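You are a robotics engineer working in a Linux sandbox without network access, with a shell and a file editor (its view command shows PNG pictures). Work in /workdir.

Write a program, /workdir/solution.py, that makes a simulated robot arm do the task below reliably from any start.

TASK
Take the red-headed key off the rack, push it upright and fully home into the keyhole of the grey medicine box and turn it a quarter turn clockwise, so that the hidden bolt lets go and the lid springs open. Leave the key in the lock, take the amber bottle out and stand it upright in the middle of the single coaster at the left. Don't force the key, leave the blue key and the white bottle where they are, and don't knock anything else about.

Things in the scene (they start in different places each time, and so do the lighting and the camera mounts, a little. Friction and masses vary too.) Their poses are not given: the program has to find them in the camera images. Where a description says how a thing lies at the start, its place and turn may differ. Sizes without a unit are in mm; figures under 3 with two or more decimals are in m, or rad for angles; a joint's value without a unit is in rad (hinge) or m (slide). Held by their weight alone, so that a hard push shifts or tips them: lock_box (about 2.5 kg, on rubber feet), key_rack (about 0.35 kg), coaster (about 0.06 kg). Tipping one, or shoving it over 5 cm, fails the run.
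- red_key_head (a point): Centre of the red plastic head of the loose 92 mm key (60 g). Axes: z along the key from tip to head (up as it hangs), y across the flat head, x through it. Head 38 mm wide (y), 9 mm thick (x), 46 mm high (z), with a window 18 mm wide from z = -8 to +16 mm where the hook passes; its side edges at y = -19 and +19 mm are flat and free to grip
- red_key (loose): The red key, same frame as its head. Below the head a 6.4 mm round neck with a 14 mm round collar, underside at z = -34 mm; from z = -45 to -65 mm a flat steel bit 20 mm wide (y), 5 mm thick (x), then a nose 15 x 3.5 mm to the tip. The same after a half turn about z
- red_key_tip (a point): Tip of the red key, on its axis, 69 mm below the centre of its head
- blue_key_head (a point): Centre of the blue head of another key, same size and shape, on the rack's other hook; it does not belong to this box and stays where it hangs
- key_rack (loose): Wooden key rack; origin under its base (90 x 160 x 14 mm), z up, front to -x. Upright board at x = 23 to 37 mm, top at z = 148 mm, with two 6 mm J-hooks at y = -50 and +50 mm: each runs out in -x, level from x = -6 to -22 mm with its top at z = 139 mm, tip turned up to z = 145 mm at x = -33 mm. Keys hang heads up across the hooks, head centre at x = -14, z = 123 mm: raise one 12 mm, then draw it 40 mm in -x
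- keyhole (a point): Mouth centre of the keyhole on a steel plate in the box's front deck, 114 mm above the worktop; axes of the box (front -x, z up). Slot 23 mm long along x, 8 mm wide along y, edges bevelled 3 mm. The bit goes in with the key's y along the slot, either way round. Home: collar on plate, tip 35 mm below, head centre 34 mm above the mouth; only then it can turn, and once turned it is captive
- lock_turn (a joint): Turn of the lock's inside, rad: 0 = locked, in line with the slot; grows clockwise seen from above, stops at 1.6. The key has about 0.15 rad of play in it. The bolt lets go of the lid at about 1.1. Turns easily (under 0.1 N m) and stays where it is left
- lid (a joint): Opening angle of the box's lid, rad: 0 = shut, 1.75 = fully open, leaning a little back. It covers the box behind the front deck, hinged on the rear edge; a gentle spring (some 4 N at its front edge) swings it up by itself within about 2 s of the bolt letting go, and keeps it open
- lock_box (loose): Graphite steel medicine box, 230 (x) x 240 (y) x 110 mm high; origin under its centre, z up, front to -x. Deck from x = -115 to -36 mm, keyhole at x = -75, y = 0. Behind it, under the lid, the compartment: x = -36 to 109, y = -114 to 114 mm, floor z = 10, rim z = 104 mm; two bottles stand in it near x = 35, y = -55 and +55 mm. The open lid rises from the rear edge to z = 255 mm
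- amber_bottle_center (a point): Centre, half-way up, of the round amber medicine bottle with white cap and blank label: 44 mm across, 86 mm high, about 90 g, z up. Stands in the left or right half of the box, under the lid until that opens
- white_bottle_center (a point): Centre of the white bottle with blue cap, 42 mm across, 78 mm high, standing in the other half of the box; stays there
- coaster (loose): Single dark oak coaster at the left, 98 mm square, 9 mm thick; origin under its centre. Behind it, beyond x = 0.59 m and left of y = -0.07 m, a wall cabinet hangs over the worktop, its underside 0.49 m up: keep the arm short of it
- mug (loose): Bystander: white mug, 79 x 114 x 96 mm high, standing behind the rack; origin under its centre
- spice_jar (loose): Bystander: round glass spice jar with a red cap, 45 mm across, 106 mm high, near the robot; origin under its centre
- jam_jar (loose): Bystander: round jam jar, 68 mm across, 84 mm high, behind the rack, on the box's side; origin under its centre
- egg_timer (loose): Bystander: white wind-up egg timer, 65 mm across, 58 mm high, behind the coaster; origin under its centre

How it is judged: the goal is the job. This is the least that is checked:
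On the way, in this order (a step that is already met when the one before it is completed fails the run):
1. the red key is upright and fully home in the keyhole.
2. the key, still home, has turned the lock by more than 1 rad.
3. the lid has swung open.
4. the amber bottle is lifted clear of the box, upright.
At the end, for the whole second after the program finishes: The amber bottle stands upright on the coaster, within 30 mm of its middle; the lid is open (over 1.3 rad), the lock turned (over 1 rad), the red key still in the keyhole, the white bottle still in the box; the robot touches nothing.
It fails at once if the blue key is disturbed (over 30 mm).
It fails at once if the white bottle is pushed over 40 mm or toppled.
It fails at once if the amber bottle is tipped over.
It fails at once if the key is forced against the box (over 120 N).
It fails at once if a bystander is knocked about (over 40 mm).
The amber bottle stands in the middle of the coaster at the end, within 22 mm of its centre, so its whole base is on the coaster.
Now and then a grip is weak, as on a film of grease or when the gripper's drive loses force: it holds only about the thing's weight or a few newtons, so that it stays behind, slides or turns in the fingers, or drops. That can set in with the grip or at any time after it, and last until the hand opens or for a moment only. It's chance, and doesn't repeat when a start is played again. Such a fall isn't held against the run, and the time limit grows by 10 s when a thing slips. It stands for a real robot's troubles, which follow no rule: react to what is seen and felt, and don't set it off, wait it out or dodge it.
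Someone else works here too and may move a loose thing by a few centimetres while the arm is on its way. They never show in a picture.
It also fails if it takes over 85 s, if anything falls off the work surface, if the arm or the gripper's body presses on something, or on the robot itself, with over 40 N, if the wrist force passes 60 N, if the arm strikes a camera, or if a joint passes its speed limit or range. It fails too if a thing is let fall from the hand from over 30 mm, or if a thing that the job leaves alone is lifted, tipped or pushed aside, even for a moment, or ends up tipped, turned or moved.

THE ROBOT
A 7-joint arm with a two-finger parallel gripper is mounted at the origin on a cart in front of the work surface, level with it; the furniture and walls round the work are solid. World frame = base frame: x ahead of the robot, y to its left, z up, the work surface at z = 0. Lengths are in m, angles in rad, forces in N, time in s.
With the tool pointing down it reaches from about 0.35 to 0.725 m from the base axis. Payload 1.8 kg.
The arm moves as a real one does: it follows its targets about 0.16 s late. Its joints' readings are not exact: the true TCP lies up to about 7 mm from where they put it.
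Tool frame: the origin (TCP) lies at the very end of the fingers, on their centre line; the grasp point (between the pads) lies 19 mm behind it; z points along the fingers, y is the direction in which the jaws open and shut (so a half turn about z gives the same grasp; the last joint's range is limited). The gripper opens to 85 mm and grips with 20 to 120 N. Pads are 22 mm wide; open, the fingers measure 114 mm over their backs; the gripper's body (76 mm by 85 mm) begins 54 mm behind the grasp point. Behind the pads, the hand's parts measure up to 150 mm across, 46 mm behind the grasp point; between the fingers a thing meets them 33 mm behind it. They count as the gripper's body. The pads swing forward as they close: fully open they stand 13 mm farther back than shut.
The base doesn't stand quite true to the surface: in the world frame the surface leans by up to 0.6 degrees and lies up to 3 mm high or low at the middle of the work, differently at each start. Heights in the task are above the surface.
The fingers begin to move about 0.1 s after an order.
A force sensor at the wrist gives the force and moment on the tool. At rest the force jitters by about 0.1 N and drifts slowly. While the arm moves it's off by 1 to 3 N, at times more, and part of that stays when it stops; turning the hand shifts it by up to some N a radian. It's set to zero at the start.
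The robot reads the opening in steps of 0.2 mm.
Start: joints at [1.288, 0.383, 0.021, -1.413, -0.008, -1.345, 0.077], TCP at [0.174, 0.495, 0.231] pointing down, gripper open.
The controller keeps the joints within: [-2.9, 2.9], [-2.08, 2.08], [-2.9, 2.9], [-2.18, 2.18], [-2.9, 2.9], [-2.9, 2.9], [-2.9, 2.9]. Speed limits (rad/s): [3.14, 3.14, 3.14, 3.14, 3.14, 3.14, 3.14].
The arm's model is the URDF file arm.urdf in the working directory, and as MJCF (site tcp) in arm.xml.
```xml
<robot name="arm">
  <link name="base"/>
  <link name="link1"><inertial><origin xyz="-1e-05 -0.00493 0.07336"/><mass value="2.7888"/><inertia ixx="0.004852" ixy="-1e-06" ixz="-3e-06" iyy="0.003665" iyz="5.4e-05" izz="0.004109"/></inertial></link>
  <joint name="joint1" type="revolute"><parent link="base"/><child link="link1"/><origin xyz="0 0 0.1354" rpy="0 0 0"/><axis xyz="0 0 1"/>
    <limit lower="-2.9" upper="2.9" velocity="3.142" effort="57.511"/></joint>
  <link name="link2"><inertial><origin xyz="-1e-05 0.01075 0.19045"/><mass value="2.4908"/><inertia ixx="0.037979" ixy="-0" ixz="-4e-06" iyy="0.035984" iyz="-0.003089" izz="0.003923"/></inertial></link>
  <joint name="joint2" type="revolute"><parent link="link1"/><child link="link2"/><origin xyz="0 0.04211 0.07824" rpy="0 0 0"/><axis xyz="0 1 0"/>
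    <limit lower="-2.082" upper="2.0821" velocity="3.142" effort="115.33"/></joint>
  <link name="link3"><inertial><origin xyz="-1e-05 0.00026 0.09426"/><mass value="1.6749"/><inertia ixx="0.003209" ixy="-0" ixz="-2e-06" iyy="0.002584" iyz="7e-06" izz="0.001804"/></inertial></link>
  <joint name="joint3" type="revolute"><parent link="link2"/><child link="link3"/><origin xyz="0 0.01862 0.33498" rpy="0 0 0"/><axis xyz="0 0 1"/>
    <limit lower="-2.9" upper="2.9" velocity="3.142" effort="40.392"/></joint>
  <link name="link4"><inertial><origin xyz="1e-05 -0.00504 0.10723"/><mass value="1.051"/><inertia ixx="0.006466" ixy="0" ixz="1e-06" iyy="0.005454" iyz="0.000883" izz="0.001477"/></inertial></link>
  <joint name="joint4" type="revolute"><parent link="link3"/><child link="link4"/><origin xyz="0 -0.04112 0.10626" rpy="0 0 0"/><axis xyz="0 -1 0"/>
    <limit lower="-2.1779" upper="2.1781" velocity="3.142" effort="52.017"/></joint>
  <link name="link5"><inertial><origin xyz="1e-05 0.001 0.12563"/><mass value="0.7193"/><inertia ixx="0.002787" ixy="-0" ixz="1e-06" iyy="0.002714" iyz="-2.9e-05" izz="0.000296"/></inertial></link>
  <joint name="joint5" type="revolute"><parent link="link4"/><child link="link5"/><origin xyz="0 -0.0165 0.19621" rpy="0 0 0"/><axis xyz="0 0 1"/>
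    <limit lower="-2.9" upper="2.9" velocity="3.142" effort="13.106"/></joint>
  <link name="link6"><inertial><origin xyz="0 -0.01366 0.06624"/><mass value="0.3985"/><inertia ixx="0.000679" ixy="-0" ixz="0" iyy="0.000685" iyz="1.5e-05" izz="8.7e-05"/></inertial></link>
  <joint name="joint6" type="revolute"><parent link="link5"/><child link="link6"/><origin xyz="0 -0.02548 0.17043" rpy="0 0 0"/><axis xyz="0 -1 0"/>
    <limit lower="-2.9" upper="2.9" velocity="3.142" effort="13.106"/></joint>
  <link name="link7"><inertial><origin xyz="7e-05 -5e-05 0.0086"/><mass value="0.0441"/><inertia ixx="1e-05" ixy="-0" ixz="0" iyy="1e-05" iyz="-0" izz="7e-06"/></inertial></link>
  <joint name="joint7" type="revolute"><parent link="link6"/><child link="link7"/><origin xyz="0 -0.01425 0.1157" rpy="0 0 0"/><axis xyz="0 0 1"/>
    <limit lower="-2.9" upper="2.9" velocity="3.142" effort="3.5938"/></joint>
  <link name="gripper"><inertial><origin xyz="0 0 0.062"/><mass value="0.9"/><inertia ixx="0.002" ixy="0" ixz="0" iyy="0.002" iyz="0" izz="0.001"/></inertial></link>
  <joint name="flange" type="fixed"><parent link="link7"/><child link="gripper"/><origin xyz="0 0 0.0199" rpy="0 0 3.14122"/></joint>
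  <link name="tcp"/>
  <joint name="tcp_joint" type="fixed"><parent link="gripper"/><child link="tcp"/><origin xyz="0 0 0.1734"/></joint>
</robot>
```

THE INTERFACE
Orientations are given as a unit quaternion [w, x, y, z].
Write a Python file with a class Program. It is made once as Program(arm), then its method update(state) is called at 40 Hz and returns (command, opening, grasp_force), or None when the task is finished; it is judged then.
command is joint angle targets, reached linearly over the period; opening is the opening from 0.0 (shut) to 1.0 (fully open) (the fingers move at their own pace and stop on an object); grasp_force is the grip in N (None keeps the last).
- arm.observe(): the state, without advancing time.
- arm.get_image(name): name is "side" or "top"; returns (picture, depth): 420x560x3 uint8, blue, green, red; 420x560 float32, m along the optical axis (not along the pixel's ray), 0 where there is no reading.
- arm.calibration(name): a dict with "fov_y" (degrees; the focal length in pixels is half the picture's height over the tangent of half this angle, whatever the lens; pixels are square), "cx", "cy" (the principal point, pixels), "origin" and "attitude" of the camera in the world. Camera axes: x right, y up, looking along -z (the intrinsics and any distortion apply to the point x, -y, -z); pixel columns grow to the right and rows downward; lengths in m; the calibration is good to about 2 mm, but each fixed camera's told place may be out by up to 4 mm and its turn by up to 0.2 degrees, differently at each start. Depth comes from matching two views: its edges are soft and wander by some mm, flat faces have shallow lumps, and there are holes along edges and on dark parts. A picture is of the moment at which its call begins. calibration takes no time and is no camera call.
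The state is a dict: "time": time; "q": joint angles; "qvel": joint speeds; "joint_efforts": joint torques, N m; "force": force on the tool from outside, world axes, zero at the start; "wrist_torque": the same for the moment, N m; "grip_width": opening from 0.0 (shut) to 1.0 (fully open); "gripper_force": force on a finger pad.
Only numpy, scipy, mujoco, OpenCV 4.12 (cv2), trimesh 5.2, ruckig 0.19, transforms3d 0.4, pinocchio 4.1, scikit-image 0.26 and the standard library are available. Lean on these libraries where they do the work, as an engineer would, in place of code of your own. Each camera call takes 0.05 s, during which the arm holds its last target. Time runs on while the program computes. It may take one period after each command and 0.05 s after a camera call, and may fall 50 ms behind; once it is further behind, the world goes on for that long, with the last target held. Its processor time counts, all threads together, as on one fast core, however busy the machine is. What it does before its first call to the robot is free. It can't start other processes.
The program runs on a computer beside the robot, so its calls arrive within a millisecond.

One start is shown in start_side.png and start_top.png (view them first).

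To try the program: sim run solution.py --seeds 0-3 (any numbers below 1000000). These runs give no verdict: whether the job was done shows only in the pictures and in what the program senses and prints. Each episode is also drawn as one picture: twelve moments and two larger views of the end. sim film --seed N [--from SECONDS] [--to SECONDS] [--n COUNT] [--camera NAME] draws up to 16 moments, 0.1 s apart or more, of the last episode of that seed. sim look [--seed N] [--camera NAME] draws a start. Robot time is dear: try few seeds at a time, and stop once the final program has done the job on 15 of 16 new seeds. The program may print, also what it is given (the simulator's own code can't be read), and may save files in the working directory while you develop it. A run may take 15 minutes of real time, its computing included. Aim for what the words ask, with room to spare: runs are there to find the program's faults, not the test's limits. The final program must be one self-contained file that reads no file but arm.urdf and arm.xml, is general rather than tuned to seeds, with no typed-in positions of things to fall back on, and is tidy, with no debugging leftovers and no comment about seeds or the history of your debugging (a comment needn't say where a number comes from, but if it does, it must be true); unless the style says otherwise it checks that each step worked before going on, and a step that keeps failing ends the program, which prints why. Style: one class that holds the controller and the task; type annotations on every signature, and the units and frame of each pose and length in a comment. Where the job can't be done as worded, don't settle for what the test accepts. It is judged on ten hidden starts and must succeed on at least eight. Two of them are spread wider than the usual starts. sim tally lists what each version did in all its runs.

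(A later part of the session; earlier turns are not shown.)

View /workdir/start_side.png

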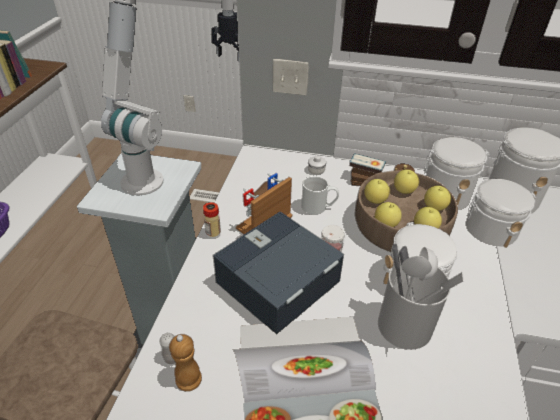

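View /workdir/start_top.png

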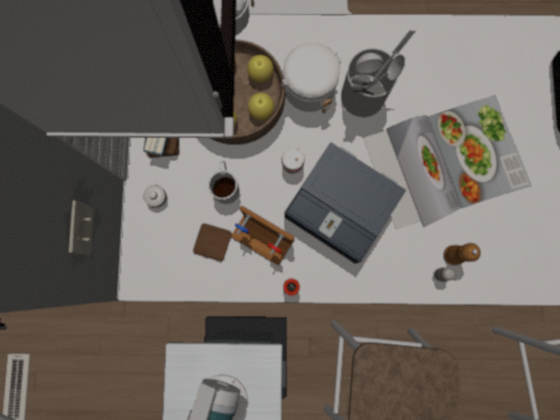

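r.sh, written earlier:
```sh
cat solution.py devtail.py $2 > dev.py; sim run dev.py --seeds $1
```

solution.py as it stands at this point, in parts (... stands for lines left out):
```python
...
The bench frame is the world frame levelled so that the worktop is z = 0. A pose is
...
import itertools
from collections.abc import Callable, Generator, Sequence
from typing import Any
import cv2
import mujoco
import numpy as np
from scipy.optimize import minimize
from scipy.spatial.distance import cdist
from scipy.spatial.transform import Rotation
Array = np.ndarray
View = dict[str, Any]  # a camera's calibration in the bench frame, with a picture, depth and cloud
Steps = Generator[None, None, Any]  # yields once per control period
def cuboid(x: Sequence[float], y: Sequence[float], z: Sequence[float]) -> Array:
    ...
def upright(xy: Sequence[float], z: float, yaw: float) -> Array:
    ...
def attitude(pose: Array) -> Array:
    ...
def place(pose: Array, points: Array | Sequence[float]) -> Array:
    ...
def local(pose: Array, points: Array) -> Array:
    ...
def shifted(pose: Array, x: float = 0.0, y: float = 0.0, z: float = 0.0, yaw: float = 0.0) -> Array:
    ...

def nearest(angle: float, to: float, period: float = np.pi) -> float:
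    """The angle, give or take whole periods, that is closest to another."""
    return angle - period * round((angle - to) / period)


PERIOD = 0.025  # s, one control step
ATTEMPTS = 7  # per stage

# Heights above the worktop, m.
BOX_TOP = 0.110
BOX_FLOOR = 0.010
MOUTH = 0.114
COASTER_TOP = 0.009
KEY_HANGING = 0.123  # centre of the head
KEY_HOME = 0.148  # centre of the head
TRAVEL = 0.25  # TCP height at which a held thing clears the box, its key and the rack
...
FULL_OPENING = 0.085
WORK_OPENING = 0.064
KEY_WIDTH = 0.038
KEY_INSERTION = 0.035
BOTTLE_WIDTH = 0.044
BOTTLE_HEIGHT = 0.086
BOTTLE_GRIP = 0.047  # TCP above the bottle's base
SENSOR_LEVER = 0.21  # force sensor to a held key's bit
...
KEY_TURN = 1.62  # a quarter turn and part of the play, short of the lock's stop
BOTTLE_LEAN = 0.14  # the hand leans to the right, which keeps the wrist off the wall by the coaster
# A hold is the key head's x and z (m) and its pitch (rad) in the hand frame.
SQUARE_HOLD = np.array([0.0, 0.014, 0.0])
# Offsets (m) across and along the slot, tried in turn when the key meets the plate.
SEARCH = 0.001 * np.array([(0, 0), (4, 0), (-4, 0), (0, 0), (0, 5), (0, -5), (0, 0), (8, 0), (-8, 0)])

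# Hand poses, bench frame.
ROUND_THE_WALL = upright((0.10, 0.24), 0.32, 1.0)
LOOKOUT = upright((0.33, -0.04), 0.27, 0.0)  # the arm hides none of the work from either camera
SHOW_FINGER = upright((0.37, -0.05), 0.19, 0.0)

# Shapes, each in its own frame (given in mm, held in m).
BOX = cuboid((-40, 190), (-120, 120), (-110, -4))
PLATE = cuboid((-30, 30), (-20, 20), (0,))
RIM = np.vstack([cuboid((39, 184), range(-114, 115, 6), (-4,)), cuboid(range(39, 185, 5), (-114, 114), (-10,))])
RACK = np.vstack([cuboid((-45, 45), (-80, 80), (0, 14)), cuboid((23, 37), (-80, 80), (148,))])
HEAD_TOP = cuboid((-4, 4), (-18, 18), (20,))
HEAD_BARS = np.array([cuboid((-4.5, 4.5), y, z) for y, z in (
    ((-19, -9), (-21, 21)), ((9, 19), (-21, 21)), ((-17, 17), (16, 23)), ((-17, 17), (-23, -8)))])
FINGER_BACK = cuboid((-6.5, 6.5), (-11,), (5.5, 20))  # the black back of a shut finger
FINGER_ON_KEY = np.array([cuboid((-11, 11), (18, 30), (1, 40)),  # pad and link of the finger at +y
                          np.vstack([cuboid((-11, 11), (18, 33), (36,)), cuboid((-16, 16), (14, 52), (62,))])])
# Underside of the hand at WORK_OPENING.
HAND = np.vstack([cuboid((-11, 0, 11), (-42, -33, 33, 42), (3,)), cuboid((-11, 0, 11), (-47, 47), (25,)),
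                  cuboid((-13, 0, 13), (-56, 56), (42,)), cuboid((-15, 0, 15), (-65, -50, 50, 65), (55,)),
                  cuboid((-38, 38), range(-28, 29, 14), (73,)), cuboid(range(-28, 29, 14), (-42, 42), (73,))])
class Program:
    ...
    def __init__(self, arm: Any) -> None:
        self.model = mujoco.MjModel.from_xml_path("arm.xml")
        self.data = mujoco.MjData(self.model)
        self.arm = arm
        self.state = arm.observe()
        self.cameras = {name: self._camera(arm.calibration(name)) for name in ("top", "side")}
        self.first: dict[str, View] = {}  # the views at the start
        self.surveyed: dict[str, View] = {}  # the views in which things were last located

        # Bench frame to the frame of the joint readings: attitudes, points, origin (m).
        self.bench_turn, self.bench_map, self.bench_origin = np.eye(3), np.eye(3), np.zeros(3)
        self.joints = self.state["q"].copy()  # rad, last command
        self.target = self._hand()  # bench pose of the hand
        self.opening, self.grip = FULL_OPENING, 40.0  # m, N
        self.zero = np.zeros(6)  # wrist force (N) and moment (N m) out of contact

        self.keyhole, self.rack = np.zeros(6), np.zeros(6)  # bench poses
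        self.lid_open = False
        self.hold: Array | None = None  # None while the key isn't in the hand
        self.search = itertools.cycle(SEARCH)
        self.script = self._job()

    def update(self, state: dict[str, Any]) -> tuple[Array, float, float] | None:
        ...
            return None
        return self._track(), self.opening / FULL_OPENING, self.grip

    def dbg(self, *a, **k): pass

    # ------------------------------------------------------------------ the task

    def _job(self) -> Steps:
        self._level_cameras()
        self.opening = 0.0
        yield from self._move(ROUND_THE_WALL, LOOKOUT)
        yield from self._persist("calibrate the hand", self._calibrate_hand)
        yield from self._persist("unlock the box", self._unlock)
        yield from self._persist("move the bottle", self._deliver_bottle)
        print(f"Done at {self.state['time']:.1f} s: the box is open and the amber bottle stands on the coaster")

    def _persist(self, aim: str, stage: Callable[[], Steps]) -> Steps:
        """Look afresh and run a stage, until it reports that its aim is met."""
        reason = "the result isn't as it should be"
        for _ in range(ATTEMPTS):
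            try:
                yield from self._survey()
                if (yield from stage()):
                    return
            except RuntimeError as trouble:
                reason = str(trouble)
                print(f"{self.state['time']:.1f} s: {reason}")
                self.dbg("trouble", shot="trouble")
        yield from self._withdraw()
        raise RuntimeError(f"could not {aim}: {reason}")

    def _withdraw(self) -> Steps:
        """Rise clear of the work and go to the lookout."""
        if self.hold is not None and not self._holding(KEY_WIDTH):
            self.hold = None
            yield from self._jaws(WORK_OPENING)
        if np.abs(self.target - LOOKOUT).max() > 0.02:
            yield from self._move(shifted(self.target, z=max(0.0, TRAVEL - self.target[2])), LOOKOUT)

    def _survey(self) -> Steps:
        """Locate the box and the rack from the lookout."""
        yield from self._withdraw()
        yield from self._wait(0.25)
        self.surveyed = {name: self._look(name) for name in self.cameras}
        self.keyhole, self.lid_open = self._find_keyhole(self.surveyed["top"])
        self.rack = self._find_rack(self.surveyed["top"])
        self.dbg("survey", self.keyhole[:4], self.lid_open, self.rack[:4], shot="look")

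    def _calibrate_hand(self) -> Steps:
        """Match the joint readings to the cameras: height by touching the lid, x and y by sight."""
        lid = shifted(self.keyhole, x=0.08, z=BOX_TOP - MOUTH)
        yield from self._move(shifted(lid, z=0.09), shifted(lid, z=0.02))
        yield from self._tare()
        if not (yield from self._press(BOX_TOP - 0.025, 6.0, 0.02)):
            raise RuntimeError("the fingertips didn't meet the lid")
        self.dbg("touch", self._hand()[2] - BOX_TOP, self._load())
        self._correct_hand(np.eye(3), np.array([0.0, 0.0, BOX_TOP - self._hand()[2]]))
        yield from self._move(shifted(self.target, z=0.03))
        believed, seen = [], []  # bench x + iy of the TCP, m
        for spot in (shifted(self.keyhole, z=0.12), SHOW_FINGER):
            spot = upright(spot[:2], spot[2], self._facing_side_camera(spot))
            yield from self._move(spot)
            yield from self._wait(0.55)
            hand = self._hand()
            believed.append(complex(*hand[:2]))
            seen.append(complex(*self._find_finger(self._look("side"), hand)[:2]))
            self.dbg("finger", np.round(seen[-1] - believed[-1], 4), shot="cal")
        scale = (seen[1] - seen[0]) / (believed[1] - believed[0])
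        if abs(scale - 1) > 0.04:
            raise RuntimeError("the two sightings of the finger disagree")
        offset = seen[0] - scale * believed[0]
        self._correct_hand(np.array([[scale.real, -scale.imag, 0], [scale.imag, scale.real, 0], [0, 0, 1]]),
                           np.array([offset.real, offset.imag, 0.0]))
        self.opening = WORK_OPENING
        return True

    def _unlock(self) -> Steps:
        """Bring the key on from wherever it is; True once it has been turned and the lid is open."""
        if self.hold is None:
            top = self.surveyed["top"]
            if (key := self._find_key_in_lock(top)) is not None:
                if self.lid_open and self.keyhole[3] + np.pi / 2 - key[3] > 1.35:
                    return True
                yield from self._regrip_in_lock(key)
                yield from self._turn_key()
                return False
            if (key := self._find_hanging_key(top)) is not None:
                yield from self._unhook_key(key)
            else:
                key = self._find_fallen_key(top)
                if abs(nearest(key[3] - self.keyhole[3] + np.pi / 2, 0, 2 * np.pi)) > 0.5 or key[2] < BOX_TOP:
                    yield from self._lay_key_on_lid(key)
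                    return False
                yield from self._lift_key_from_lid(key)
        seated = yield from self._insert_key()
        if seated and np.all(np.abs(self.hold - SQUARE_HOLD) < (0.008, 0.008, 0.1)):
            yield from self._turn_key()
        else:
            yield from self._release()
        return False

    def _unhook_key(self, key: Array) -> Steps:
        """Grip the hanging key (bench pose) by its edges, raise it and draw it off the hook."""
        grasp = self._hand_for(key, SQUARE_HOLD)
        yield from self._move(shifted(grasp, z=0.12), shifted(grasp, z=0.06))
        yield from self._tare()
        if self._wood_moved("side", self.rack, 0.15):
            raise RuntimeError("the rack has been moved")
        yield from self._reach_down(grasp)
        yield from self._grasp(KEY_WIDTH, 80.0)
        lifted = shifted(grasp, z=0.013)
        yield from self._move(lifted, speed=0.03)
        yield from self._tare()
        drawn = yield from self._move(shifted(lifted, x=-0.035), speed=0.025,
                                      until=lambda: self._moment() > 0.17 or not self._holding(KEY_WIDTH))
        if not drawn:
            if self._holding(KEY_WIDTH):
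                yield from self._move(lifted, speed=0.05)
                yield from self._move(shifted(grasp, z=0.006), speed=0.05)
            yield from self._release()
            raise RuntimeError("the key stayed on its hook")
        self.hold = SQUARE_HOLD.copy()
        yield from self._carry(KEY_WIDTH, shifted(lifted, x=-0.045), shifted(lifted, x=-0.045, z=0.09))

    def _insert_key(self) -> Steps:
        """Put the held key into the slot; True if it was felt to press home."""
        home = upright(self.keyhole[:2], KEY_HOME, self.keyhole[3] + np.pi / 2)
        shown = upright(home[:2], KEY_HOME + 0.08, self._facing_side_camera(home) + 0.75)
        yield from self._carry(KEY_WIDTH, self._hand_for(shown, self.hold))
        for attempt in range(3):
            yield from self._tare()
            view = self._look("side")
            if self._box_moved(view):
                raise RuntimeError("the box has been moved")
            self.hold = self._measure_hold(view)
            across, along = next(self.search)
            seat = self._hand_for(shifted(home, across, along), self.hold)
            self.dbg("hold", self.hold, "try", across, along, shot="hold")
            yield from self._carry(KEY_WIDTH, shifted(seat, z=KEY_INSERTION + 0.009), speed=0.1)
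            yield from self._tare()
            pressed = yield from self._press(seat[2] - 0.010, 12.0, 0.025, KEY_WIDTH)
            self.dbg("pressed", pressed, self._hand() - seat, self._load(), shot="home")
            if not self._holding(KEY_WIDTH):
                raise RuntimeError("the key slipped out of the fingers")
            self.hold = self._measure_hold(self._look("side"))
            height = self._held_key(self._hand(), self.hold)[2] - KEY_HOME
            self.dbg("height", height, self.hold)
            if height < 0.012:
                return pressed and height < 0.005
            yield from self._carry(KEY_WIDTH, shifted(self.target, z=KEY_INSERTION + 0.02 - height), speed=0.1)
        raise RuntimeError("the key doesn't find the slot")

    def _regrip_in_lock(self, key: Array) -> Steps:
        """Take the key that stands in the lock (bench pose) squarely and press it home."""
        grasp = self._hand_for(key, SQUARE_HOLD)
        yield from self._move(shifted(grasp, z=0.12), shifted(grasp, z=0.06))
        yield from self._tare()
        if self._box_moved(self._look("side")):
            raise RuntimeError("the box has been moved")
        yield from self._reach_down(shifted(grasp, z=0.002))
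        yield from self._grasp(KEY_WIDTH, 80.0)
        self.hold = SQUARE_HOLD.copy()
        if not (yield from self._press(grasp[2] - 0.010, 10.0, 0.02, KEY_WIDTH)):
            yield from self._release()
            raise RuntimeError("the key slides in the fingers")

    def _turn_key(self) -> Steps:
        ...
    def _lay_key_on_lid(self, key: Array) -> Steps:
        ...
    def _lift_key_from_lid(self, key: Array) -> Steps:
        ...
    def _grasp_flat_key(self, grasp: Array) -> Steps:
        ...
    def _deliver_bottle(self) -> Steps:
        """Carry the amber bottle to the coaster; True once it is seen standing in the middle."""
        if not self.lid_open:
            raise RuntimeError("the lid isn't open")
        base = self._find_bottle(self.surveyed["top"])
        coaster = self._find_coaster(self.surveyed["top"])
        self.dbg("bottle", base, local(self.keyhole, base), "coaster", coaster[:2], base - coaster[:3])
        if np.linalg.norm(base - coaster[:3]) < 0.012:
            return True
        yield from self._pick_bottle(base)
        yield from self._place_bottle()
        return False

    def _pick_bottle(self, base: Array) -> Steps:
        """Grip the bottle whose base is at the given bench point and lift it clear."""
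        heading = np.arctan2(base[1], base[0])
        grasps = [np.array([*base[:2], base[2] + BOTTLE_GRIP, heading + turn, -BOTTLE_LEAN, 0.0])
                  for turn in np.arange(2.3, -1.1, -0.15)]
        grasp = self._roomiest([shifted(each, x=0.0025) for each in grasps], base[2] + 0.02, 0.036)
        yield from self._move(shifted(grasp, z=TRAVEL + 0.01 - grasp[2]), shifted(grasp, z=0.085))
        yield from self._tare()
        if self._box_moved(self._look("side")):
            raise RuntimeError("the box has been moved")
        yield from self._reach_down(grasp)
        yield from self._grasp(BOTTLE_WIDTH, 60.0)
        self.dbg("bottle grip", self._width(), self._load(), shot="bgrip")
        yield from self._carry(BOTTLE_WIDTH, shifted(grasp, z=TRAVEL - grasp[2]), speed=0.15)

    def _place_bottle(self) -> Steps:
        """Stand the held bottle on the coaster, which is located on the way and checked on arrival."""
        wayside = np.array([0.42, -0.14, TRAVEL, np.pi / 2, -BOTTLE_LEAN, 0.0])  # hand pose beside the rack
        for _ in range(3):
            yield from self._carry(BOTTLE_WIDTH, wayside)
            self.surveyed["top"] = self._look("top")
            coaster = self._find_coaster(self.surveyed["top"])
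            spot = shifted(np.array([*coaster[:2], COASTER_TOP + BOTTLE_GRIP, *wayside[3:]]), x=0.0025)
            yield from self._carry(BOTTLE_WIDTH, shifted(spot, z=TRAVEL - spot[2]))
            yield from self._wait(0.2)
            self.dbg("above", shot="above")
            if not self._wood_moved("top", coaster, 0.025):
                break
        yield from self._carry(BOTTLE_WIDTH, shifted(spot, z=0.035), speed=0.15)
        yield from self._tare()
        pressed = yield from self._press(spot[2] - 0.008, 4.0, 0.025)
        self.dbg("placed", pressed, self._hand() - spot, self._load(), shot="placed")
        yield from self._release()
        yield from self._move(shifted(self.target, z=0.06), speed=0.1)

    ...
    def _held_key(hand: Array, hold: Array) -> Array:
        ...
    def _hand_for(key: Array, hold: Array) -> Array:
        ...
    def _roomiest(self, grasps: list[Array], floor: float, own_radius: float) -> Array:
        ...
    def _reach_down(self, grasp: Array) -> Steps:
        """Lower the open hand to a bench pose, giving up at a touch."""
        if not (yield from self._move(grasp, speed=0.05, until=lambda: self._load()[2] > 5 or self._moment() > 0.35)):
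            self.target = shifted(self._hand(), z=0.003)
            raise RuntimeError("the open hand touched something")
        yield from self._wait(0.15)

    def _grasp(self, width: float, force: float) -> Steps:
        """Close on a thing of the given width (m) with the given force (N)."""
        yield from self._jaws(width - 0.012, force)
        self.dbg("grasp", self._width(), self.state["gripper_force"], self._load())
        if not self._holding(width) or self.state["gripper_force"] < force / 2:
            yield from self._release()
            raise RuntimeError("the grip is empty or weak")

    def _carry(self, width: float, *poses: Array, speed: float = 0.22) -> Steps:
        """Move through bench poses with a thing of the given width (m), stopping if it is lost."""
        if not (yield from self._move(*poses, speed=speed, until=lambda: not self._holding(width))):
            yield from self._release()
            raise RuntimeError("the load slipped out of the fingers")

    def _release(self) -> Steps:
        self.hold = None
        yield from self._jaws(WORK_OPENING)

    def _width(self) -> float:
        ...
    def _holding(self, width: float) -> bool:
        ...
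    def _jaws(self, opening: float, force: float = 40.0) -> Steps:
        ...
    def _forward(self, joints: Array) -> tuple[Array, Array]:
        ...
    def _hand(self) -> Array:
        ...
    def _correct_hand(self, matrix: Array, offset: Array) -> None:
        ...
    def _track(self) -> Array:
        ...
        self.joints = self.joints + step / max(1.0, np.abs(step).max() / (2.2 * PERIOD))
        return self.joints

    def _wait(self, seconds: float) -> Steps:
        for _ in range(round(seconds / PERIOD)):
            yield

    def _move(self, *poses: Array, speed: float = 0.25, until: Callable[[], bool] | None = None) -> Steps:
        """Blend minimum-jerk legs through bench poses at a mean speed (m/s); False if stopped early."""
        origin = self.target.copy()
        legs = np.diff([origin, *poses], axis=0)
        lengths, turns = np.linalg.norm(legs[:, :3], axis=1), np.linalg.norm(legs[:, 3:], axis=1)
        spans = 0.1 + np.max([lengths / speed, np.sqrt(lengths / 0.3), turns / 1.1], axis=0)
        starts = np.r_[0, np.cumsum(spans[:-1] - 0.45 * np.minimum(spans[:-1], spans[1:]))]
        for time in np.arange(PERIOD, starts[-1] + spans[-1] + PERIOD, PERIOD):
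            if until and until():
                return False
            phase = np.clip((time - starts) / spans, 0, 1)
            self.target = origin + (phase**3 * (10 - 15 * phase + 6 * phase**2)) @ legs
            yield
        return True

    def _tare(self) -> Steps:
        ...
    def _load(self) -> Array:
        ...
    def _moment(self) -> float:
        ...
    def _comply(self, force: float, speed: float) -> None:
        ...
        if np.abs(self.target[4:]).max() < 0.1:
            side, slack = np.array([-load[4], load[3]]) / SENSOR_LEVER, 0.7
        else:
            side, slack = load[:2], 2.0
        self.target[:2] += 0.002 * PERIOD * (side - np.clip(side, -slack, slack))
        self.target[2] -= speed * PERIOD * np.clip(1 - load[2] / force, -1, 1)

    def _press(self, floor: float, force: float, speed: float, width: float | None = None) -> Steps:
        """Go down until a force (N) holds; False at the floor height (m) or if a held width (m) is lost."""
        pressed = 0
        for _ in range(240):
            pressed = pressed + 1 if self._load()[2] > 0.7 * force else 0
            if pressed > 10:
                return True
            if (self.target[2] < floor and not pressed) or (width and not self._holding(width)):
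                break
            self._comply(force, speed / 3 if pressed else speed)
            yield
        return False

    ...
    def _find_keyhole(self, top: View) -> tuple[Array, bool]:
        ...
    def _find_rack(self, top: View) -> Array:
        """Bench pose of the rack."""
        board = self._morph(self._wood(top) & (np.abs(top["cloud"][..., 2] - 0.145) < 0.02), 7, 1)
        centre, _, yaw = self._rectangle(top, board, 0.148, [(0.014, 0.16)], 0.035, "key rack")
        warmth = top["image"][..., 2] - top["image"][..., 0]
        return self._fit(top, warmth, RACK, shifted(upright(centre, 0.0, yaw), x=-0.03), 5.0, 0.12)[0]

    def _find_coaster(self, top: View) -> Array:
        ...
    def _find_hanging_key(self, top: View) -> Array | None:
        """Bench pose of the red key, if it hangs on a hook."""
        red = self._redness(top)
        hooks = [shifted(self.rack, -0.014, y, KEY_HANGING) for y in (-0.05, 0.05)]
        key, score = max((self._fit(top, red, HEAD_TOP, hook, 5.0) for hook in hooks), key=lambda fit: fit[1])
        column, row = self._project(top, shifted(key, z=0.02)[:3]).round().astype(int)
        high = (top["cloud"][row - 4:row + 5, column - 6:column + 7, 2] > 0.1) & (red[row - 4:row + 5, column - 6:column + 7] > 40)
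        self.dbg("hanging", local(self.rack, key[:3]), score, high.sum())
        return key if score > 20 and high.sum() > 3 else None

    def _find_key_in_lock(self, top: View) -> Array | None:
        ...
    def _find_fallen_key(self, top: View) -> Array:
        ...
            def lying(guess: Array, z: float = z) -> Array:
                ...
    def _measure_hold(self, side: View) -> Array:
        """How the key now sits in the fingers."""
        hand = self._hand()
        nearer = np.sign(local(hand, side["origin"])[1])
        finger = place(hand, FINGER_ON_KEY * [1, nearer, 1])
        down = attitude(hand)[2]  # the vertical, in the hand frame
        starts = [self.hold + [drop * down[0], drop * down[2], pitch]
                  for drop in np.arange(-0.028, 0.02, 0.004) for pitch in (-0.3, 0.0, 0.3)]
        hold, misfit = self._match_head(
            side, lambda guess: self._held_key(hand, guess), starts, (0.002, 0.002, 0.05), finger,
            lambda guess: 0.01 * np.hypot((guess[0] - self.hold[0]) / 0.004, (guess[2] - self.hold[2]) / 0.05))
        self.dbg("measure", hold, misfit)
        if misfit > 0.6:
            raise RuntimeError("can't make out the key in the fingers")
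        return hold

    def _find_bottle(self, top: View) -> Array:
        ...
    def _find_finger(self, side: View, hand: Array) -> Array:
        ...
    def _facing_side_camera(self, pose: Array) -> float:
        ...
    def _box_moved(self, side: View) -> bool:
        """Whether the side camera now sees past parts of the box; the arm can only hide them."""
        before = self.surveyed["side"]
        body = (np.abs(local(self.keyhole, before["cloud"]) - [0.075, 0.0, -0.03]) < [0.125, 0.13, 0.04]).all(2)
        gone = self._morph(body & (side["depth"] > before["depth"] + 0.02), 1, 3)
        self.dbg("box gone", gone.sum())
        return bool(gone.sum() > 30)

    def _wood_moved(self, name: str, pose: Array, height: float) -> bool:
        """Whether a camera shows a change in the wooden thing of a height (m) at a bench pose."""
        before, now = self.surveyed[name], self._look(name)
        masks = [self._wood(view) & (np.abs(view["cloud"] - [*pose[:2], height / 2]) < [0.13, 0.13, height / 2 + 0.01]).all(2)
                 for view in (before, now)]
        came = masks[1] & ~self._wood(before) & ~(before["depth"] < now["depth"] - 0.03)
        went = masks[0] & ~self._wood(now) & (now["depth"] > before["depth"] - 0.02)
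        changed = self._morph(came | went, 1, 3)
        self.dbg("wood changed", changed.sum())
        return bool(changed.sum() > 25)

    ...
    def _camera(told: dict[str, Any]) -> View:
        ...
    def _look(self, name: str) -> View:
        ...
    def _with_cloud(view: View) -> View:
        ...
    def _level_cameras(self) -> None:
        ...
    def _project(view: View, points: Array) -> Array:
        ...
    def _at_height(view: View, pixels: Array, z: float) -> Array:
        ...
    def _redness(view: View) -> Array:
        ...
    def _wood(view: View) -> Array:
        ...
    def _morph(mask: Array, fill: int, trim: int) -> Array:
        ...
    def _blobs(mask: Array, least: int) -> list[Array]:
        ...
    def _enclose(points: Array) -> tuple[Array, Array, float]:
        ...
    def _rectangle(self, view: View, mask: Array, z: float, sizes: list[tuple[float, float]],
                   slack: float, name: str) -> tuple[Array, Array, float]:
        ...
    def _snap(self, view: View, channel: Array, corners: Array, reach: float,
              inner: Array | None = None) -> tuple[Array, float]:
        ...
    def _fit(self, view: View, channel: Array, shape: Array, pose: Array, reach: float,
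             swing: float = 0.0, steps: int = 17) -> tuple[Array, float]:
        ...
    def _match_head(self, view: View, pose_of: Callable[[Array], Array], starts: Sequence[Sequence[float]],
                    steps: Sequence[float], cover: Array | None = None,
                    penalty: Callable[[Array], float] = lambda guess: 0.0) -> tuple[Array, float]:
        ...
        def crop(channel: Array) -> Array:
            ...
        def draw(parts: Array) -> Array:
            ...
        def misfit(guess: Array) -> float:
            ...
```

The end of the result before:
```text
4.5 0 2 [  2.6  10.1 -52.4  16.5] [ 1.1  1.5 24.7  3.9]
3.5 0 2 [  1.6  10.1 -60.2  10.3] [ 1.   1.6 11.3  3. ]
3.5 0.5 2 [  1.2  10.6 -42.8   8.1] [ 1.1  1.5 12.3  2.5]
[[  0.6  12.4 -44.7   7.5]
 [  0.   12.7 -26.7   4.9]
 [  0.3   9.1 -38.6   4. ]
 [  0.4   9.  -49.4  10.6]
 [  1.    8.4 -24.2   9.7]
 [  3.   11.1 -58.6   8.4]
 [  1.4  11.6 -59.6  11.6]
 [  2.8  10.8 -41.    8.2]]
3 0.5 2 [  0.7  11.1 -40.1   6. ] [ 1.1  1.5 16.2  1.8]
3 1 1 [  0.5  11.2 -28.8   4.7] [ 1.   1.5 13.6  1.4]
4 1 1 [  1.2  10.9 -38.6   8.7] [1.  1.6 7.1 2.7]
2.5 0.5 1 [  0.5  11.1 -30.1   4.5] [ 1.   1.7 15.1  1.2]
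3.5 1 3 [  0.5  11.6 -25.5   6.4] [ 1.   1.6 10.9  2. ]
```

```bash
cd /workdir; python3 - <<'E'
import re
s=open('solution.py').read()
def rep(a,b):
    global s
    assert s.count(a)==1,(s.count(a),a); s=s.replace(a,b)
def func(name,new):
    global s
    m=re.search(r'    def %s\(.*?(?=\n    (?:def |@static|# ---))'%name,s,re.S); assert m,name
    s=s[:m.start()]+new.strip('\n')+'\n'+s[m.end():] if new else s[:m.start()]+s[m.end()+1:]
rep('ATTEMPTS = 7  # per stage','MAX_TROUBLES = 6  # failed steps before the program gives up\nMAX_ROUNDS = 12  # of looking and acting')
rep('''HEAD_BARS = np.array([cuboid((-4.5, 4.5), y, z) for y, z in (
    ((-19, -9), (-21, 21)), ((9, 19), (-21, 21)), ((-17, 17), (16, 23)), ((-17, 17), (-23, -8)))])''',
'''HEAD_BARS = np.array([cuboid((-3, 3), y, z) for y, z in (  # drawn a little slim, for the rounded edges
    ((-18, -10), (-20, 20)), ((10, 18), (-20, 20)), ((-16, 16), (17, 22)), ((-16, 16), (-22, -9)))])''')
rep('HEAD_TOP = cuboid','BOARD_TOP = cuboid((23, 37), (-80, 80), (148,))\nHEAD_TOP = cuboid')
rep('cuboid((23, 37), (-80, 80), (148,))])\nBOARD_TOP = cuboid((23, 37), (-80, 80), (148,))','BOARD_TOP])')
rep('RACK = np.vstack','BOARD_TOP = cuboid((23, 37), (-80, 80), (148,))\nRACK = np.vstack')
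rep('SHOW_FINGER = upright((0.37, -0.05), 0.19, 0.0)\n','')
rep('warmth, RACK, shifted','warmth, BOARD_TOP, shifted')
rep('x=-0.03), 5.0, 0.12)[0]','x=-0.03), 5.0, 0.12, 25)[0]')
rep('''        self.lid_open = False
        self.hold: Array | None = None  # None while the key isn't in the hand
''','''        self.calibrated = self.lid_open = self.unlocked = False
        self.held: float | None = None  # m, width of the thing in the hand, if any
        self.hold = SQUARE_HOLD
''')
func('_job','''
    def _job(self) -> Steps:
        """Look, take the next step from the state that is seen, and repeat until the job is done."""
        self._level_cameras()
        self.opening = 0.0
        yield from self._move(ROUND_THE_WALL, LOOKOUT)
        troubles = []
        for _ in range(MAX_ROUNDS):
            try:
                yield from self._survey()
                if not self.calibrated:
                    yield from self._calibrate_hand()
                self.unlocked = self.unlocked or (yield from self._unlock())
                if self.unlocked and (yield from self._deliver_bottle()):
                    print(f"Done at {self.state['time']:.1f} s: the box is open and the bottle is on the coaster")
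                    return
            except RuntimeError as trouble:
                print(f"{self.state['time']:.1f} s: {trouble}")
                self.dbg("trouble", shot="trouble")
                troubles.append(trouble)
                if len(troubles) == MAX_TROUBLES:
                    break
        yield from self._withdraw()
        aim = "stand the bottle on the coaster" if self.unlocked else "unlock the box"
        raise RuntimeError(f"could not {aim}: {troubles[-1] if troubles else 'the steps have no effect'}")
''')
func('_persist','')
func('_withdraw','''
    def _withdraw(self) -> Steps:
        """Rise clear of the work and go to the lookout, keeping a held bottle upright."""
        lookout = np.r_[LOOKOUT[:3], self.target[3:]] if self.held == BOTTLE_WIDTH else LOOKOUT
        if np.abs(self.target - lookout).max() > 0.02:
            yield from self._carry(shifted(self.target, z=max(0.0, TRAVEL - self.target[2])), lookout)
''')
func('_calibrate_hand','''
    def _calibrate_hand(self) -> Steps:
        """Match the joint readings to the cameras: height by touching the box, x and y by sight.

        The arm's error changes with its reach, so the touch is on the near end of the deck and
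        the finger is sighted over the keyhole and over the rack.
        """
        self.opening = 0.0
        deck = min((shifted(self.keyhole, y=y, z=BOX_TOP - MOUTH) for y in (-0.065, 0.065)),
                   key=lambda pose: np.hypot(*pose[:2]))
        yield from self._move(shifted(deck, z=0.1), shifted(deck, z=0.017))
        yield from self._tare()
        touched = yield from self._press(BOX_TOP - 0.02, 6.0, 0.02)
        if not touched or self._box_moved(self._look("side")):
            raise RuntimeError("the box isn't where it was seen")
        self.dbg("touch", self._hand()[2] - BOX_TOP, self._load())
        self._correct_hand(np.eye(3), np.array([0.0, 0.0, BOX_TOP - self._hand()[2]]))
        believed, seen = [], []  # bench x + iy of the TCP, m
        for spot in (shifted(self.keyhole, z=0.12), shifted(self.rack, x=-0.02, z=0.2)):
            spot[3] = self._facing_side_camera(spot)
            yield from self._move(shifted(self.target, z=max(0.0, 0.2 - self.target[2])), spot)
            yield from self._wait(0.5)
            hand = self._hand()
            believed.append(complex(*hand[:2]))
            seen.append(complex(*self._find_finger(self._look("side"), hand)[:2]))
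            self.dbg("finger", np.round(seen[-1] - believed[-1], 4), shot="cal")
        scale = (seen[1] - seen[0]) / (believed[1] - believed[0])
        if abs(scale - 1) > 0.04:
            raise RuntimeError("the two sightings of the finger disagree")
        offset = seen[0] - scale * believed[0]
        self._correct_hand(np.array([[scale.real, -scale.imag, 0], [scale.imag, scale.real, 0], [0, 0, 1]]),
                           np.array([offset.real, offset.imag, 0.0]))
        self.opening, self.calibrated = WORK_OPENING, True
''')
rep('''        if self.hold is None:
            top = self''','''        if not self.held:
            top = self''')
func('_unhook_key','''
    def _unhook_key(self, key: Array) -> Steps:
        """Grip the hanging key (bench pose) by its edges, raise it and draw it off the hook."""
        grasp = self._hand_for(key, SQUARE_HOLD)
        yield from self._move(shifted(grasp, z=0.1), shifted(grasp, z=0.055))
        yield from self._tare()
        self._check_wood("side", self.rack, 0.15, "rack")
        yield from self._reach_down(grasp)
        self._check_wood("side", self.rack, 0.15, "rack")
        yield from self._grasp(KEY_WIDTH, 80.0)
        self.hold = SQUARE_HOLD
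        yield from self._carry(shifted(grasp, z=0.013), speed=0.04)
        yield from self._wait(0.2)
        self.dbg("raised", self._load())
        drawn = 0.0  # m
        for step in np.clip(0.1 * np.arange(1, 56), 0, 1) * 0.028 * PERIOD:
            along, across, _ = np.cross(self._load()[3:], [0, 0, -1]) @ attitude(grasp)  # N m, as pushed
            if along > 0.17 or not self._holding():
                self.dbg("snag", drawn, along, across)
                if self._holding():
                    yield from self._move(shifted(self.target, x=drawn), speed=0.05)
                    yield from self._move(shifted(self.target, z=-0.007), speed=0.05)
                yield from self._release()
                raise RuntimeError("the key stayed on its hook")
            self.target = shifted(self.target, -step, np.sign(across) * (abs(across) > 0.09) * 0.012 * PERIOD)
            drawn += step
            yield
        self.dbg("drawn", local(grasp, self.target[:3]))
        yield from self._carry(shifted(self.target, x=-0.012), shifted(self.target, x=-0.012, z=0.11))
''')
rep('''        self.hold = SQUARE_HOLD.copy()
        if not (yield from self._press(grasp[2] - 0.010, 10.0, 0.02, KEY_WIDTH)):''','''        self.hold = SQUARE_HOLD
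        if not (yield from self._press(grasp[2] - 0.010, 10.0, 0.02)):''')
rep('''        self.hold = SQUARE_HOLD.copy()
        yield from self._carry(KEY_WIDTH, shifted(self.target, z=0.2 - self.target[2]),
                               shifted(goal''','''        yield from self._carry(shifted(self.target, z=0.2 - self.target[2]), shifted(goal''')
rep('12.0, 0.025, KEY_WIDTH)','12.0, 0.025)')
rep('''        base = self._find_bottle(self.surveyed["top"])
        coaster = self._find_coaster(self.surveyed["top"])
        self.dbg("bottle", base, local(self.keyhole, base), "coaster", coaster[:2], base - coaster[:3])
        if np.linalg.norm(base - coaster[:3]) < 0.012:
            return True
        yield from self._pick_bottle(base)
        yield from self._place_bottle()
''','''        coaster = self._find_coaster(self.surveyed["top"])
        if not self.held:
            base = self._find_bottle(self.surveyed["top"])
            self.dbg("bottle", base, local(self.keyhole, base), "coaster", coaster[:2], base - coaster[:3])
            if np.linalg.norm(base - coaster[:3]) < 0.014:
                return True
            yield from self._pick_bottle(base)
        yield from self._place_bottle(coaster)
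''')
func('_place_bottle','''
    def _place_bottle(self, coaster: Array) -> Steps:
        """Stand the held bottle on the coaster (bench pose), checking on the way down that it is still there."""
        spot = shifted(np.array([*coaster[:2], COASTER_TOP + BOTTLE_GRIP, np.pi / 2, -BOTTLE_LEAN, 0.0]), x=0.0025)
        route = [shifted(spot, z=TRAVEL - spot[2])]
        if self.target[1] < SHORT_OF_CABINET[1]:
            route.insert(0, np.r_[SHORT_OF_CABINET, (self.target[3:] + spot[3:]) / 2])
        yield from self._carry(*route)
        yield from self._wait(0.15)
        self._check_wood("top", coaster, 0.15, "coaster or the rack")
        yield from self._carry(shifted(spot, z=0.035), speed=0.17)
        yield from self._tare()
        self.dbg("above", shot="above")
        self._check_wood("top", coaster, 0.02, "coaster")
        pressed = yield from self._press(spot[2] - 0.012, 4.0, 0.022)
        self.dbg("placed", pressed, self._hand() - spot, self._load(), shot="placed")
        yield from self._release()
''')
rep('LOOKOUT = upright','SHORT_OF_CABINET = np.array([0.45, -0.16, TRAVEL])  # a TCP position only\nLOOKOUT = upright')
func('_grasp','''
    def _grasp(self, width: float, force: float) -> Steps:
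        """Close on a thing of the given width (m) with the given force (N)."""
        yield from self._jaws(width - 0.012, force)
        self.held = width
        self.dbg("grasp", self._width(), self.state["gripper_force"], self._load())
        if not self._holding() or self.state["gripper_force"] < force / 2:
            yield from self._release()
            raise RuntimeError("the grip is empty or weak")
''')
func('_carry','''
    def _carry(self, *poses: Array, speed: float = 0.28) -> Steps:
        """Move through bench poses, stopping if the thing in the hand is lost."""
        if not (yield from self._move(*poses, speed=speed, until=self._dropped)):
            yield from self._release()
            raise RuntimeError("the load slipped out of the fingers")
''')
s=s.replace('_carry(KEY_WIDTH, ','_carry(').replace('_carry(BOTTLE_WIDTH, ','_carry(')
rep('''        self.hold = None
        yield from self._jaws''','''        self.held = None
        yield from self._jaws''')
func('_holding','''
    def _dropped(self) -> bool:
        """Whether the jaws no longer stand at the width of the thing they should hold."""
        return self.held is not None and abs(self._width() - self.held) > 0.007
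''')
rep('''            if not self._holding(KEY_WIDTH):
                raise''','''            if self._dropped():
                yield from self._release()
                raise''')
s=s.replace('not self._holding()','self._dropped()').replace('if self._holding():','if not self._dropped():')
rep(', speed: float, width: float | None = None) -> Steps',', speed: float) -> Steps')
rep('or if a held width (m) is lost','or if the load is lost')
rep('(width and not self._holding(width))','self._dropped()')
rep('''    def _wood_moved(self, name: str, pose: Array, height: float) -> bool:
        """Whether a camera shows a change in the wooden thing of a height (m) at a bench pose."""
        before, now = self.surveyed[name], self._look(name)''','''    def _check_wood(self, camera: str, pose: Array, height: float, name: str) -> None:
        """Fail if a camera shows a change in the wood up to a height (m) round a bench pose."""
        before, now = self.surveyed[camera], self._look(camera)''')
rep('''        return bool(changed.sum() > 25)''','''        if changed.sum() > 25:
            raise RuntimeError(f"the {name} has been moved")''')
rep('0.01 * np.hypot((guess[0] - self.hold[0]) / 0.004, (guess[2] - self.hold[2]) / 0.05))','np.abs(guess - self.hold) @ [3.0, 0.0, 0.3])')
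rep('speed: float = 0.25, until','speed: float = 0.3, until')
rep('self._move(grasp, speed=0.05, until','self._move(grasp, speed=0.06, until')
rep('''        hooks = [shifted(self.rack, -0.014, y, KEY_HANGING) for y in (-0.05, 0.05)]''','''        hooks = [shifted(self.rack, -0.014, y, KEY_HANGING) for y in (-0.05, 0.05)]''')
open('solution.py','w').write(s)
E
grep -n "_holding\|_wood_moved\|ATTEMPTS" solution.py; python3 -c "
import numpy as np
F=np.array([1,0,0]);M=np.cross([0,0,-.2],F);print(np.cross(M,[0,0,-1]))"; mv out out1; mkdir out; sh r.sh 1-4 | grep -v "survey\|in lock\|score\|measure\|drawn, pic"
```

```text
[0.2 0.  0. ]
seed 1: ran (58.18 s)
  peaks (forces smoothed over 0.04 s; joint_speed as a share of its limit): {'wrist_N': 19.94, 'joint_speed': 0.71}
  printed:
    tag 7034
    0.0 register [-0.0048  0.0051] 71.6324
    5.5 box gone 0
    5.5 touch 0.0056 [-1.3692  1.0954 11.1741  0.2004  0.2566 -0.0012]
    7.2 finger (-0.0007+0.0086j)
    9.1 finger (-0.0031+0.0132j)
    9.1 hanging [-0.0126  0.0467  0.123 ] 60.0045 43
    10.5 wood changed 0
    11.8 wood changed 0
    12.3 grasp 0.0373 77.9685 [-0.0684  0.2526  4.9303  0.0762  0.0133 -0.0101]
    12.9 raised [-0.1864  1.0522 -0.4483  0.1626  0.0442 -0.0033]
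    14.3 drawn [-0.0353  0.0042  0.013 ]
    17.1 box gone 0
    17.1 hold [ 0.0025  0.0137 -0.0327] try 0.0 0.0
    19.3 pressed True [-0.0011 -0.002   0.0296 -0.0071  0.0071 -0.0006] [-2.5144  2.1882 15.4196  0.489   0.4589 -0.0256]
    19.3 height 0.0296 [ 0.0025  0.0137 -0.0328]
    20.4 box gone 0
    20.4 hold [ 0.0026  0.0135 -0.0328] try 0.004 0.0
    22.4 pressed True [ 0.0004 -0.0012  0.0328  0.0156  0.0074 -0.002 ] [-0.7975  0.9407 10.6592  0.1643  0.1097  0.0028]
    22.4 height 0.0328 [ 0.0026  0.0135 -0.0329]
    23.5 box gone 0
    23.5 hold [ 0.0026  0.0135 -0.0329] try -0.004 0.0
    25.3 pressed True [ 0.0005 -0.002   0.0348  0.0182  0.0103 -0.001 ] [-2.0227  2.7603 16.5827  0.4976  0.4946 -0.0039]
    25.3 height 0.0354 [ 0.0024  0.0141 -0.0334]
    25.9 s: the key doesn't find the slot
    25.9 trouble
    29.9 box gone 0
    29.9 hold [ 0.0018  0.014  -0.0341] try 0.0 0.0
    32.2 pressed True [-0.0012 -0.0019  0.0301  0.0022  0.0072 -0.0004] [-2.5669  2.2826 14.6425  0.4503  0.3921  0.0027]
    32.2 height 0.0303 [ 0.0022  0.0143 -0.0338]
    33.3 box gone 0
    33.3 hold [ 0.0024  0.0137 -0.0337] try 0.0 0.005
    36.5 pressed True [ 0.0004 -0.0006 -0.0001  0.019   0.0086  0.0011] [-2.7133  3.3929 17.8756  0.641   0.601  -0.0262]
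    36.5 height 0.0004 [ 0.0024  0.0142 -0.0376]
    39.4 turned False [-2.8895  0.707   7.7351  0.1074 -0.338   0.0451] 0.0373
    41.9 cap 0.01 [ 0.5056 -0.3144] [0.0288 0.0291]
    41.9 bottle [ 0.5056 -0.316   0.01  ] [ 0.1066  0.0567 -0.104 ] coaster [0.4659 0.1539] [ 0.0397 -0.4699  0.001 ]
    41.9 room [4. 4. 3. 2. 1. 2. 3. 5. 9. 5. 3. 2. 1. 2. 2. 1. 1. 3. 5. 4. 2. 0. 2.] 8
    44.2 box gone 0
    46.4 grasp 0.0407 60.7753 [-0.1418  0.6031  5.4084  0.1483 -0.0178  0.0224]
    46.4 bottle grip 0.0407 [-0.1418  0.6031  5.4084  0.1483 -0.0178  0.0224]
    49.8 wood changed 0
    51.4 above
    51.4 wood changed 0
    53.7 placed True [ 0.0011  0.0003 -0.     -0.0104 -0.0014 -0.0013] [-2.0198 -0.8302 12.483   0.1809  0.603   0.0668]
    56.6 cap 0.01 [0.4643 0.1454] [0.0259 0.029 ]
    56.6 bottle [0.4656 0.1483 0.01  ] [-0.0134  0.5068 -0.104 ] coaster [0.4658 0.1539] [-0.0002 -0.0056  0.001 ]
    Done at 56.6 s: the box is open and the bottle is on the coaster
seed 2: ran (48.58 s)
  peaks (forces smoothed over 0.04 s; joint_speed as a share of its limit): {'wrist_N': 17.48, 'joint_speed': 0.71}; upsets: ['coaster was moved 19 mm at 35.6 s']
  printed:
    tag 1500
    0.0 register [ 0.0004 -0.0007] 66.5645
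    5.7 box gone 0
    5.7 touch 0.0024 [-1.0085  1.648  11.7582  0.3749  0.2108  0.002 ]
    7.6 finger (0.0047+0.0057j)
    9.6 finger (0.0002+0.0054j)
    9.6 hanging [-0.0129 -0.0503  0.123 ] 62.3039 38
    11.0 wood changed 0
    12.3 wood changed 0
    12.8 grasp 0.0365 79.5145 [-0.2383  0.6268  3.2218  0.0517  0.013   0.0078]
    13.5 raised [ 0.1697  0.1416 -0.8847  0.0054  0.0039 -0.0014]
    14.8 drawn [-0.0354 -0.      0.013 ]
    17.4 box gone 0
    17.4 hold [-0.0011  0.0129 -0.0018] try 0.0 0.0
    20.7 pressed True [-0.0003 -0.0005  0.0001  0.0004  0.0017 -0.0014] [-1.3858  2.6194 16.2603  0.5801  0.3436  0.0075]
    20.7 height 0.0013 [-0.0016  0.0142 -0.0019]
    23.6 turned False [-1.2292  0.3148  8.8265  0.1181 -0.0667  0.0409] 0.0365
    26.1 cap 0.01 [ 0.5111 -0.429 ] [0.0269 0.0271]
    26.1 bottle [ 0.5132 -0.4315  0.01  ] [ 0.1187 -0.0527 -0.104 ] coaster [0.4609 0.2073] [ 0.0523 -0.6388  0.001 ]
    26.1 room [ 2.  3.  3.  1.  1.  3.  4.  4.  7.  5.  5.  5.  3.  3.  5.  5.  5.  6.  8. 10. 10.  6.  4.] 20
    28.8 box gone 0
    31.0 grasp 0.0407 60.7228 [ 0.2187  0.4478  4.7381 -0.0061 -0.1167  0.0176]
    31.0 bottle grip 0.0407 [ 0.2187  0.4478  4.7381 -0.0061 -0.1167  0.0176]
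    34.9 wood changed 0
    36.5 above
    36.5 wood changed 241
    36.5 s: the coaster has been moved
    36.5 trouble
    40.2 wood changed 0
    41.8 above
    41.8 wood changed 0
    44.1 placed True [ 0.0017  0.0005 -0.0015  0.0013 -0.0017 -0.0049] [-1.4766 -0.6691 11.0364  0.1408  0.2236  0.0271]
    47.0 cap 0.01 [0.4814 0.1952] [0.0267 0.0298]
    47.0 bottle [0.4803 0.1952 0.01  ] [-0.2393  0.4624 -0.104 ] coaster [0.4773 0.1992] [ 0.003  -0.0041  0.001 ]
    Done at 47.0 s: the box is open and the bottle is on the coaster
seed 3: ran (43.28 s)
  peaks (forces smoothed over 0.04 s; joint_speed as a share of its limit): {'wrist_N': 21.02, 'joint_speed': 0.7}; upsets: ['coaster was moved 25 mm at 8.8 s']
  printed:
    tag 0753
    0.0 register [-0.0018 -0.0056] 73.997
    5.6 box gone 0
    5.6 touch 0.0043 [-0.7     2.2187 12.6718  0.4543  0.1885  0.0044]
    7.3 finger (0.0009+0.0026j)
    9.6 finger (-0.0004+0.0021j)
    9.6 hanging [-0.0133  0.0491  0.123 ] 58.2551 36
    11.0 wood changed 0
    12.2 wood changed 0
    12.8 grasp 0.0367 79.5176 [-0.09   -0.1068  2.4118  0.0227 -0.0078 -0.0057]
    13.4 raised [-0.1932 -0.1307 -0.4952  0.0024  0.0151  0.0006]
    14.8 drawn [-0.0353  0.      0.013 ]
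    17.9 box gone 0
    17.9 hold [ 0.002   0.0148 -0.0088] try 0.0 0.0
    21.3 pressed True [ 0.0002 -0.0002 -0.0006  0.0003  0.0014 -0.004 ] [-2.4635  4.0112 18.9083  0.9086  0.4191 -0.0066]
    21.3 height -0.0017 [ 0.002   0.0137 -0.0102]
    24.2 turned False [-0.1308 -0.7775  7.589   0.0798 -0.0483  0.0688] 0.0367
    26.8 cap 0.01 [ 0.5033 -0.3555] [0.0266 0.0292]
    26.8 bottle [ 0.5049 -0.3558  0.01  ] [ 0.1083  0.0547 -0.104 ] coaster [0.4023 0.217 ] [ 0.1026 -0.5728  0.001 ]
    26.8 room [ 7.  5.  4.  4.  3.  2.  2.  5.  8. 10.  6.  4.  3.  3.  3.  2.  1.  3.  5.  5.  4.  4.  2.] 9
    29.2 box gone 0
    31.4 grasp 0.0405 60.9699 [ 0.2967  0.4796  5.924   0.0659 -0.1465  0.0009]
    31.4 bottle grip 0.0405 [ 0.2967  0.4796  5.924   0.0659 -0.1465  0.0009]
    35.0 wood changed 0
    36.6 above
    36.6 wood changed 0
    38.8 placed True [ 0.0015  0.0012  0.0019  0.0044 -0.0023 -0.0052] [-1.4925 -1.0181 13.7725  0.172   0.236   0.0435]
    41.7 cap 0.01 [0.3974 0.2121] [0.0265 0.0315]
    41.7 bottle [0.3995 0.214  0.01  ] [-0.1797  0.5581 -0.104 ] coaster [0.4019 0.217 ] [-0.0024 -0.003   0.001 ]
    Done at 41.7 s: the box is open and the bottle is on the coaster
seed 4: ran (45.62 s, 0.07 s of it while the program computed)
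  peaks (forces smoothed over 0.04 s; joint_speed as a share of its limit): {'wrist_N': 17.39, 'joint_speed': 0.71}
  printed:
    tag 1130
    0.0 register [-0.0026  0.0022] 65.9898
    5.5 box gone 0
    5.5 touch 0.0077 [-0.8612  0.4136  9.6946  0.128   0.1853 -0.0037]
    7.3 finger (-0.0031+0.0057j)
    9.1 finger (-0.0061+0.0067j)
    9.1 hanging [-0.0135 -0.0497  0.123 ] 63.8563 40
    10.6 wood changed 0
    11.9 wood changed 0
    12.4 grasp 0.0365 79.4112 [ 0.1337  0.1219  3.2907  0.0136 -0.0244  0.0161]
    13.0 raised [ 0.3402  0.1738 -0.2418  0.004  -0.0007  0.013 ]
    14.4 drawn [-0.0354 -0.      0.013 ]
    16.8 box gone 0
    16.8 hold [-0.0007  0.0116 -0.    ] try 0.0 0.0
    20.3 pressed True [ 0.0002  0.0002 -0.0016  0.0024  0.0065 -0.0026] [-2.1224  1.5806 16.2519  0.3331  0.5619 -0.0175]
    20.3 height -0.0006 [-0.0014  0.0126 -0.0006]
    23.2 turned False [ 1.1957  2.9709  7.8344  0.1691 -0.0599  0.0186] 0.0365
    25.5 cap 0.01 [ 0.6132 -0.2509] [0.0238 0.0298]
    25.5 bottle [ 0.6169 -0.2521  0.01  ] [ 0.108   0.0567 -0.104 ] coaster [0.4044 0.1933] [ 0.2125 -0.4453  0.001 ]
    25.5 room [ 7. 10. 11.  6.  5.  4.  4.  3.  2.  2.  4.  8.  8.  4.  3.  1.  1.  1.  1.  1.  3.  3.  5.] 2
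    28.2 box gone 0
    30.4 grasp 0.0407 60.8236 [ 0.556  -0.1564  5.0884  0.1415 -0.0008  0.0138]
    30.4 bottle grip 0.0407 [ 0.556  -0.1564  5.0884  0.1415 -0.0008  0.0138]
    33.9 wood changed 9
    35.5 above
    35.5 wood changed 9
    37.8 placed True [ 0.0011  0.0004 -0.0011 -0.0007 -0.0022 -0.0025] [-1.6273 -1.0698 13.4357  0.1879  0.6463  0.055 ]
    40.7 s: can't see the coaster
    40.7 trouble
    41.3 s: can't see the coaster
    41.3 trouble
    42.0 s: can't see the coaster
    42.0 trouble
    42.6 s: can't see the coaster
    42.6 trouble
    43.3 s: can't see the coaster
    43.3 trouble
    43.9 s: can't see the coaster
    43.9 trouble
    Stopped at 43.9 s: could not stand the bottle on the coaster: can't see the coaster
4 run
```

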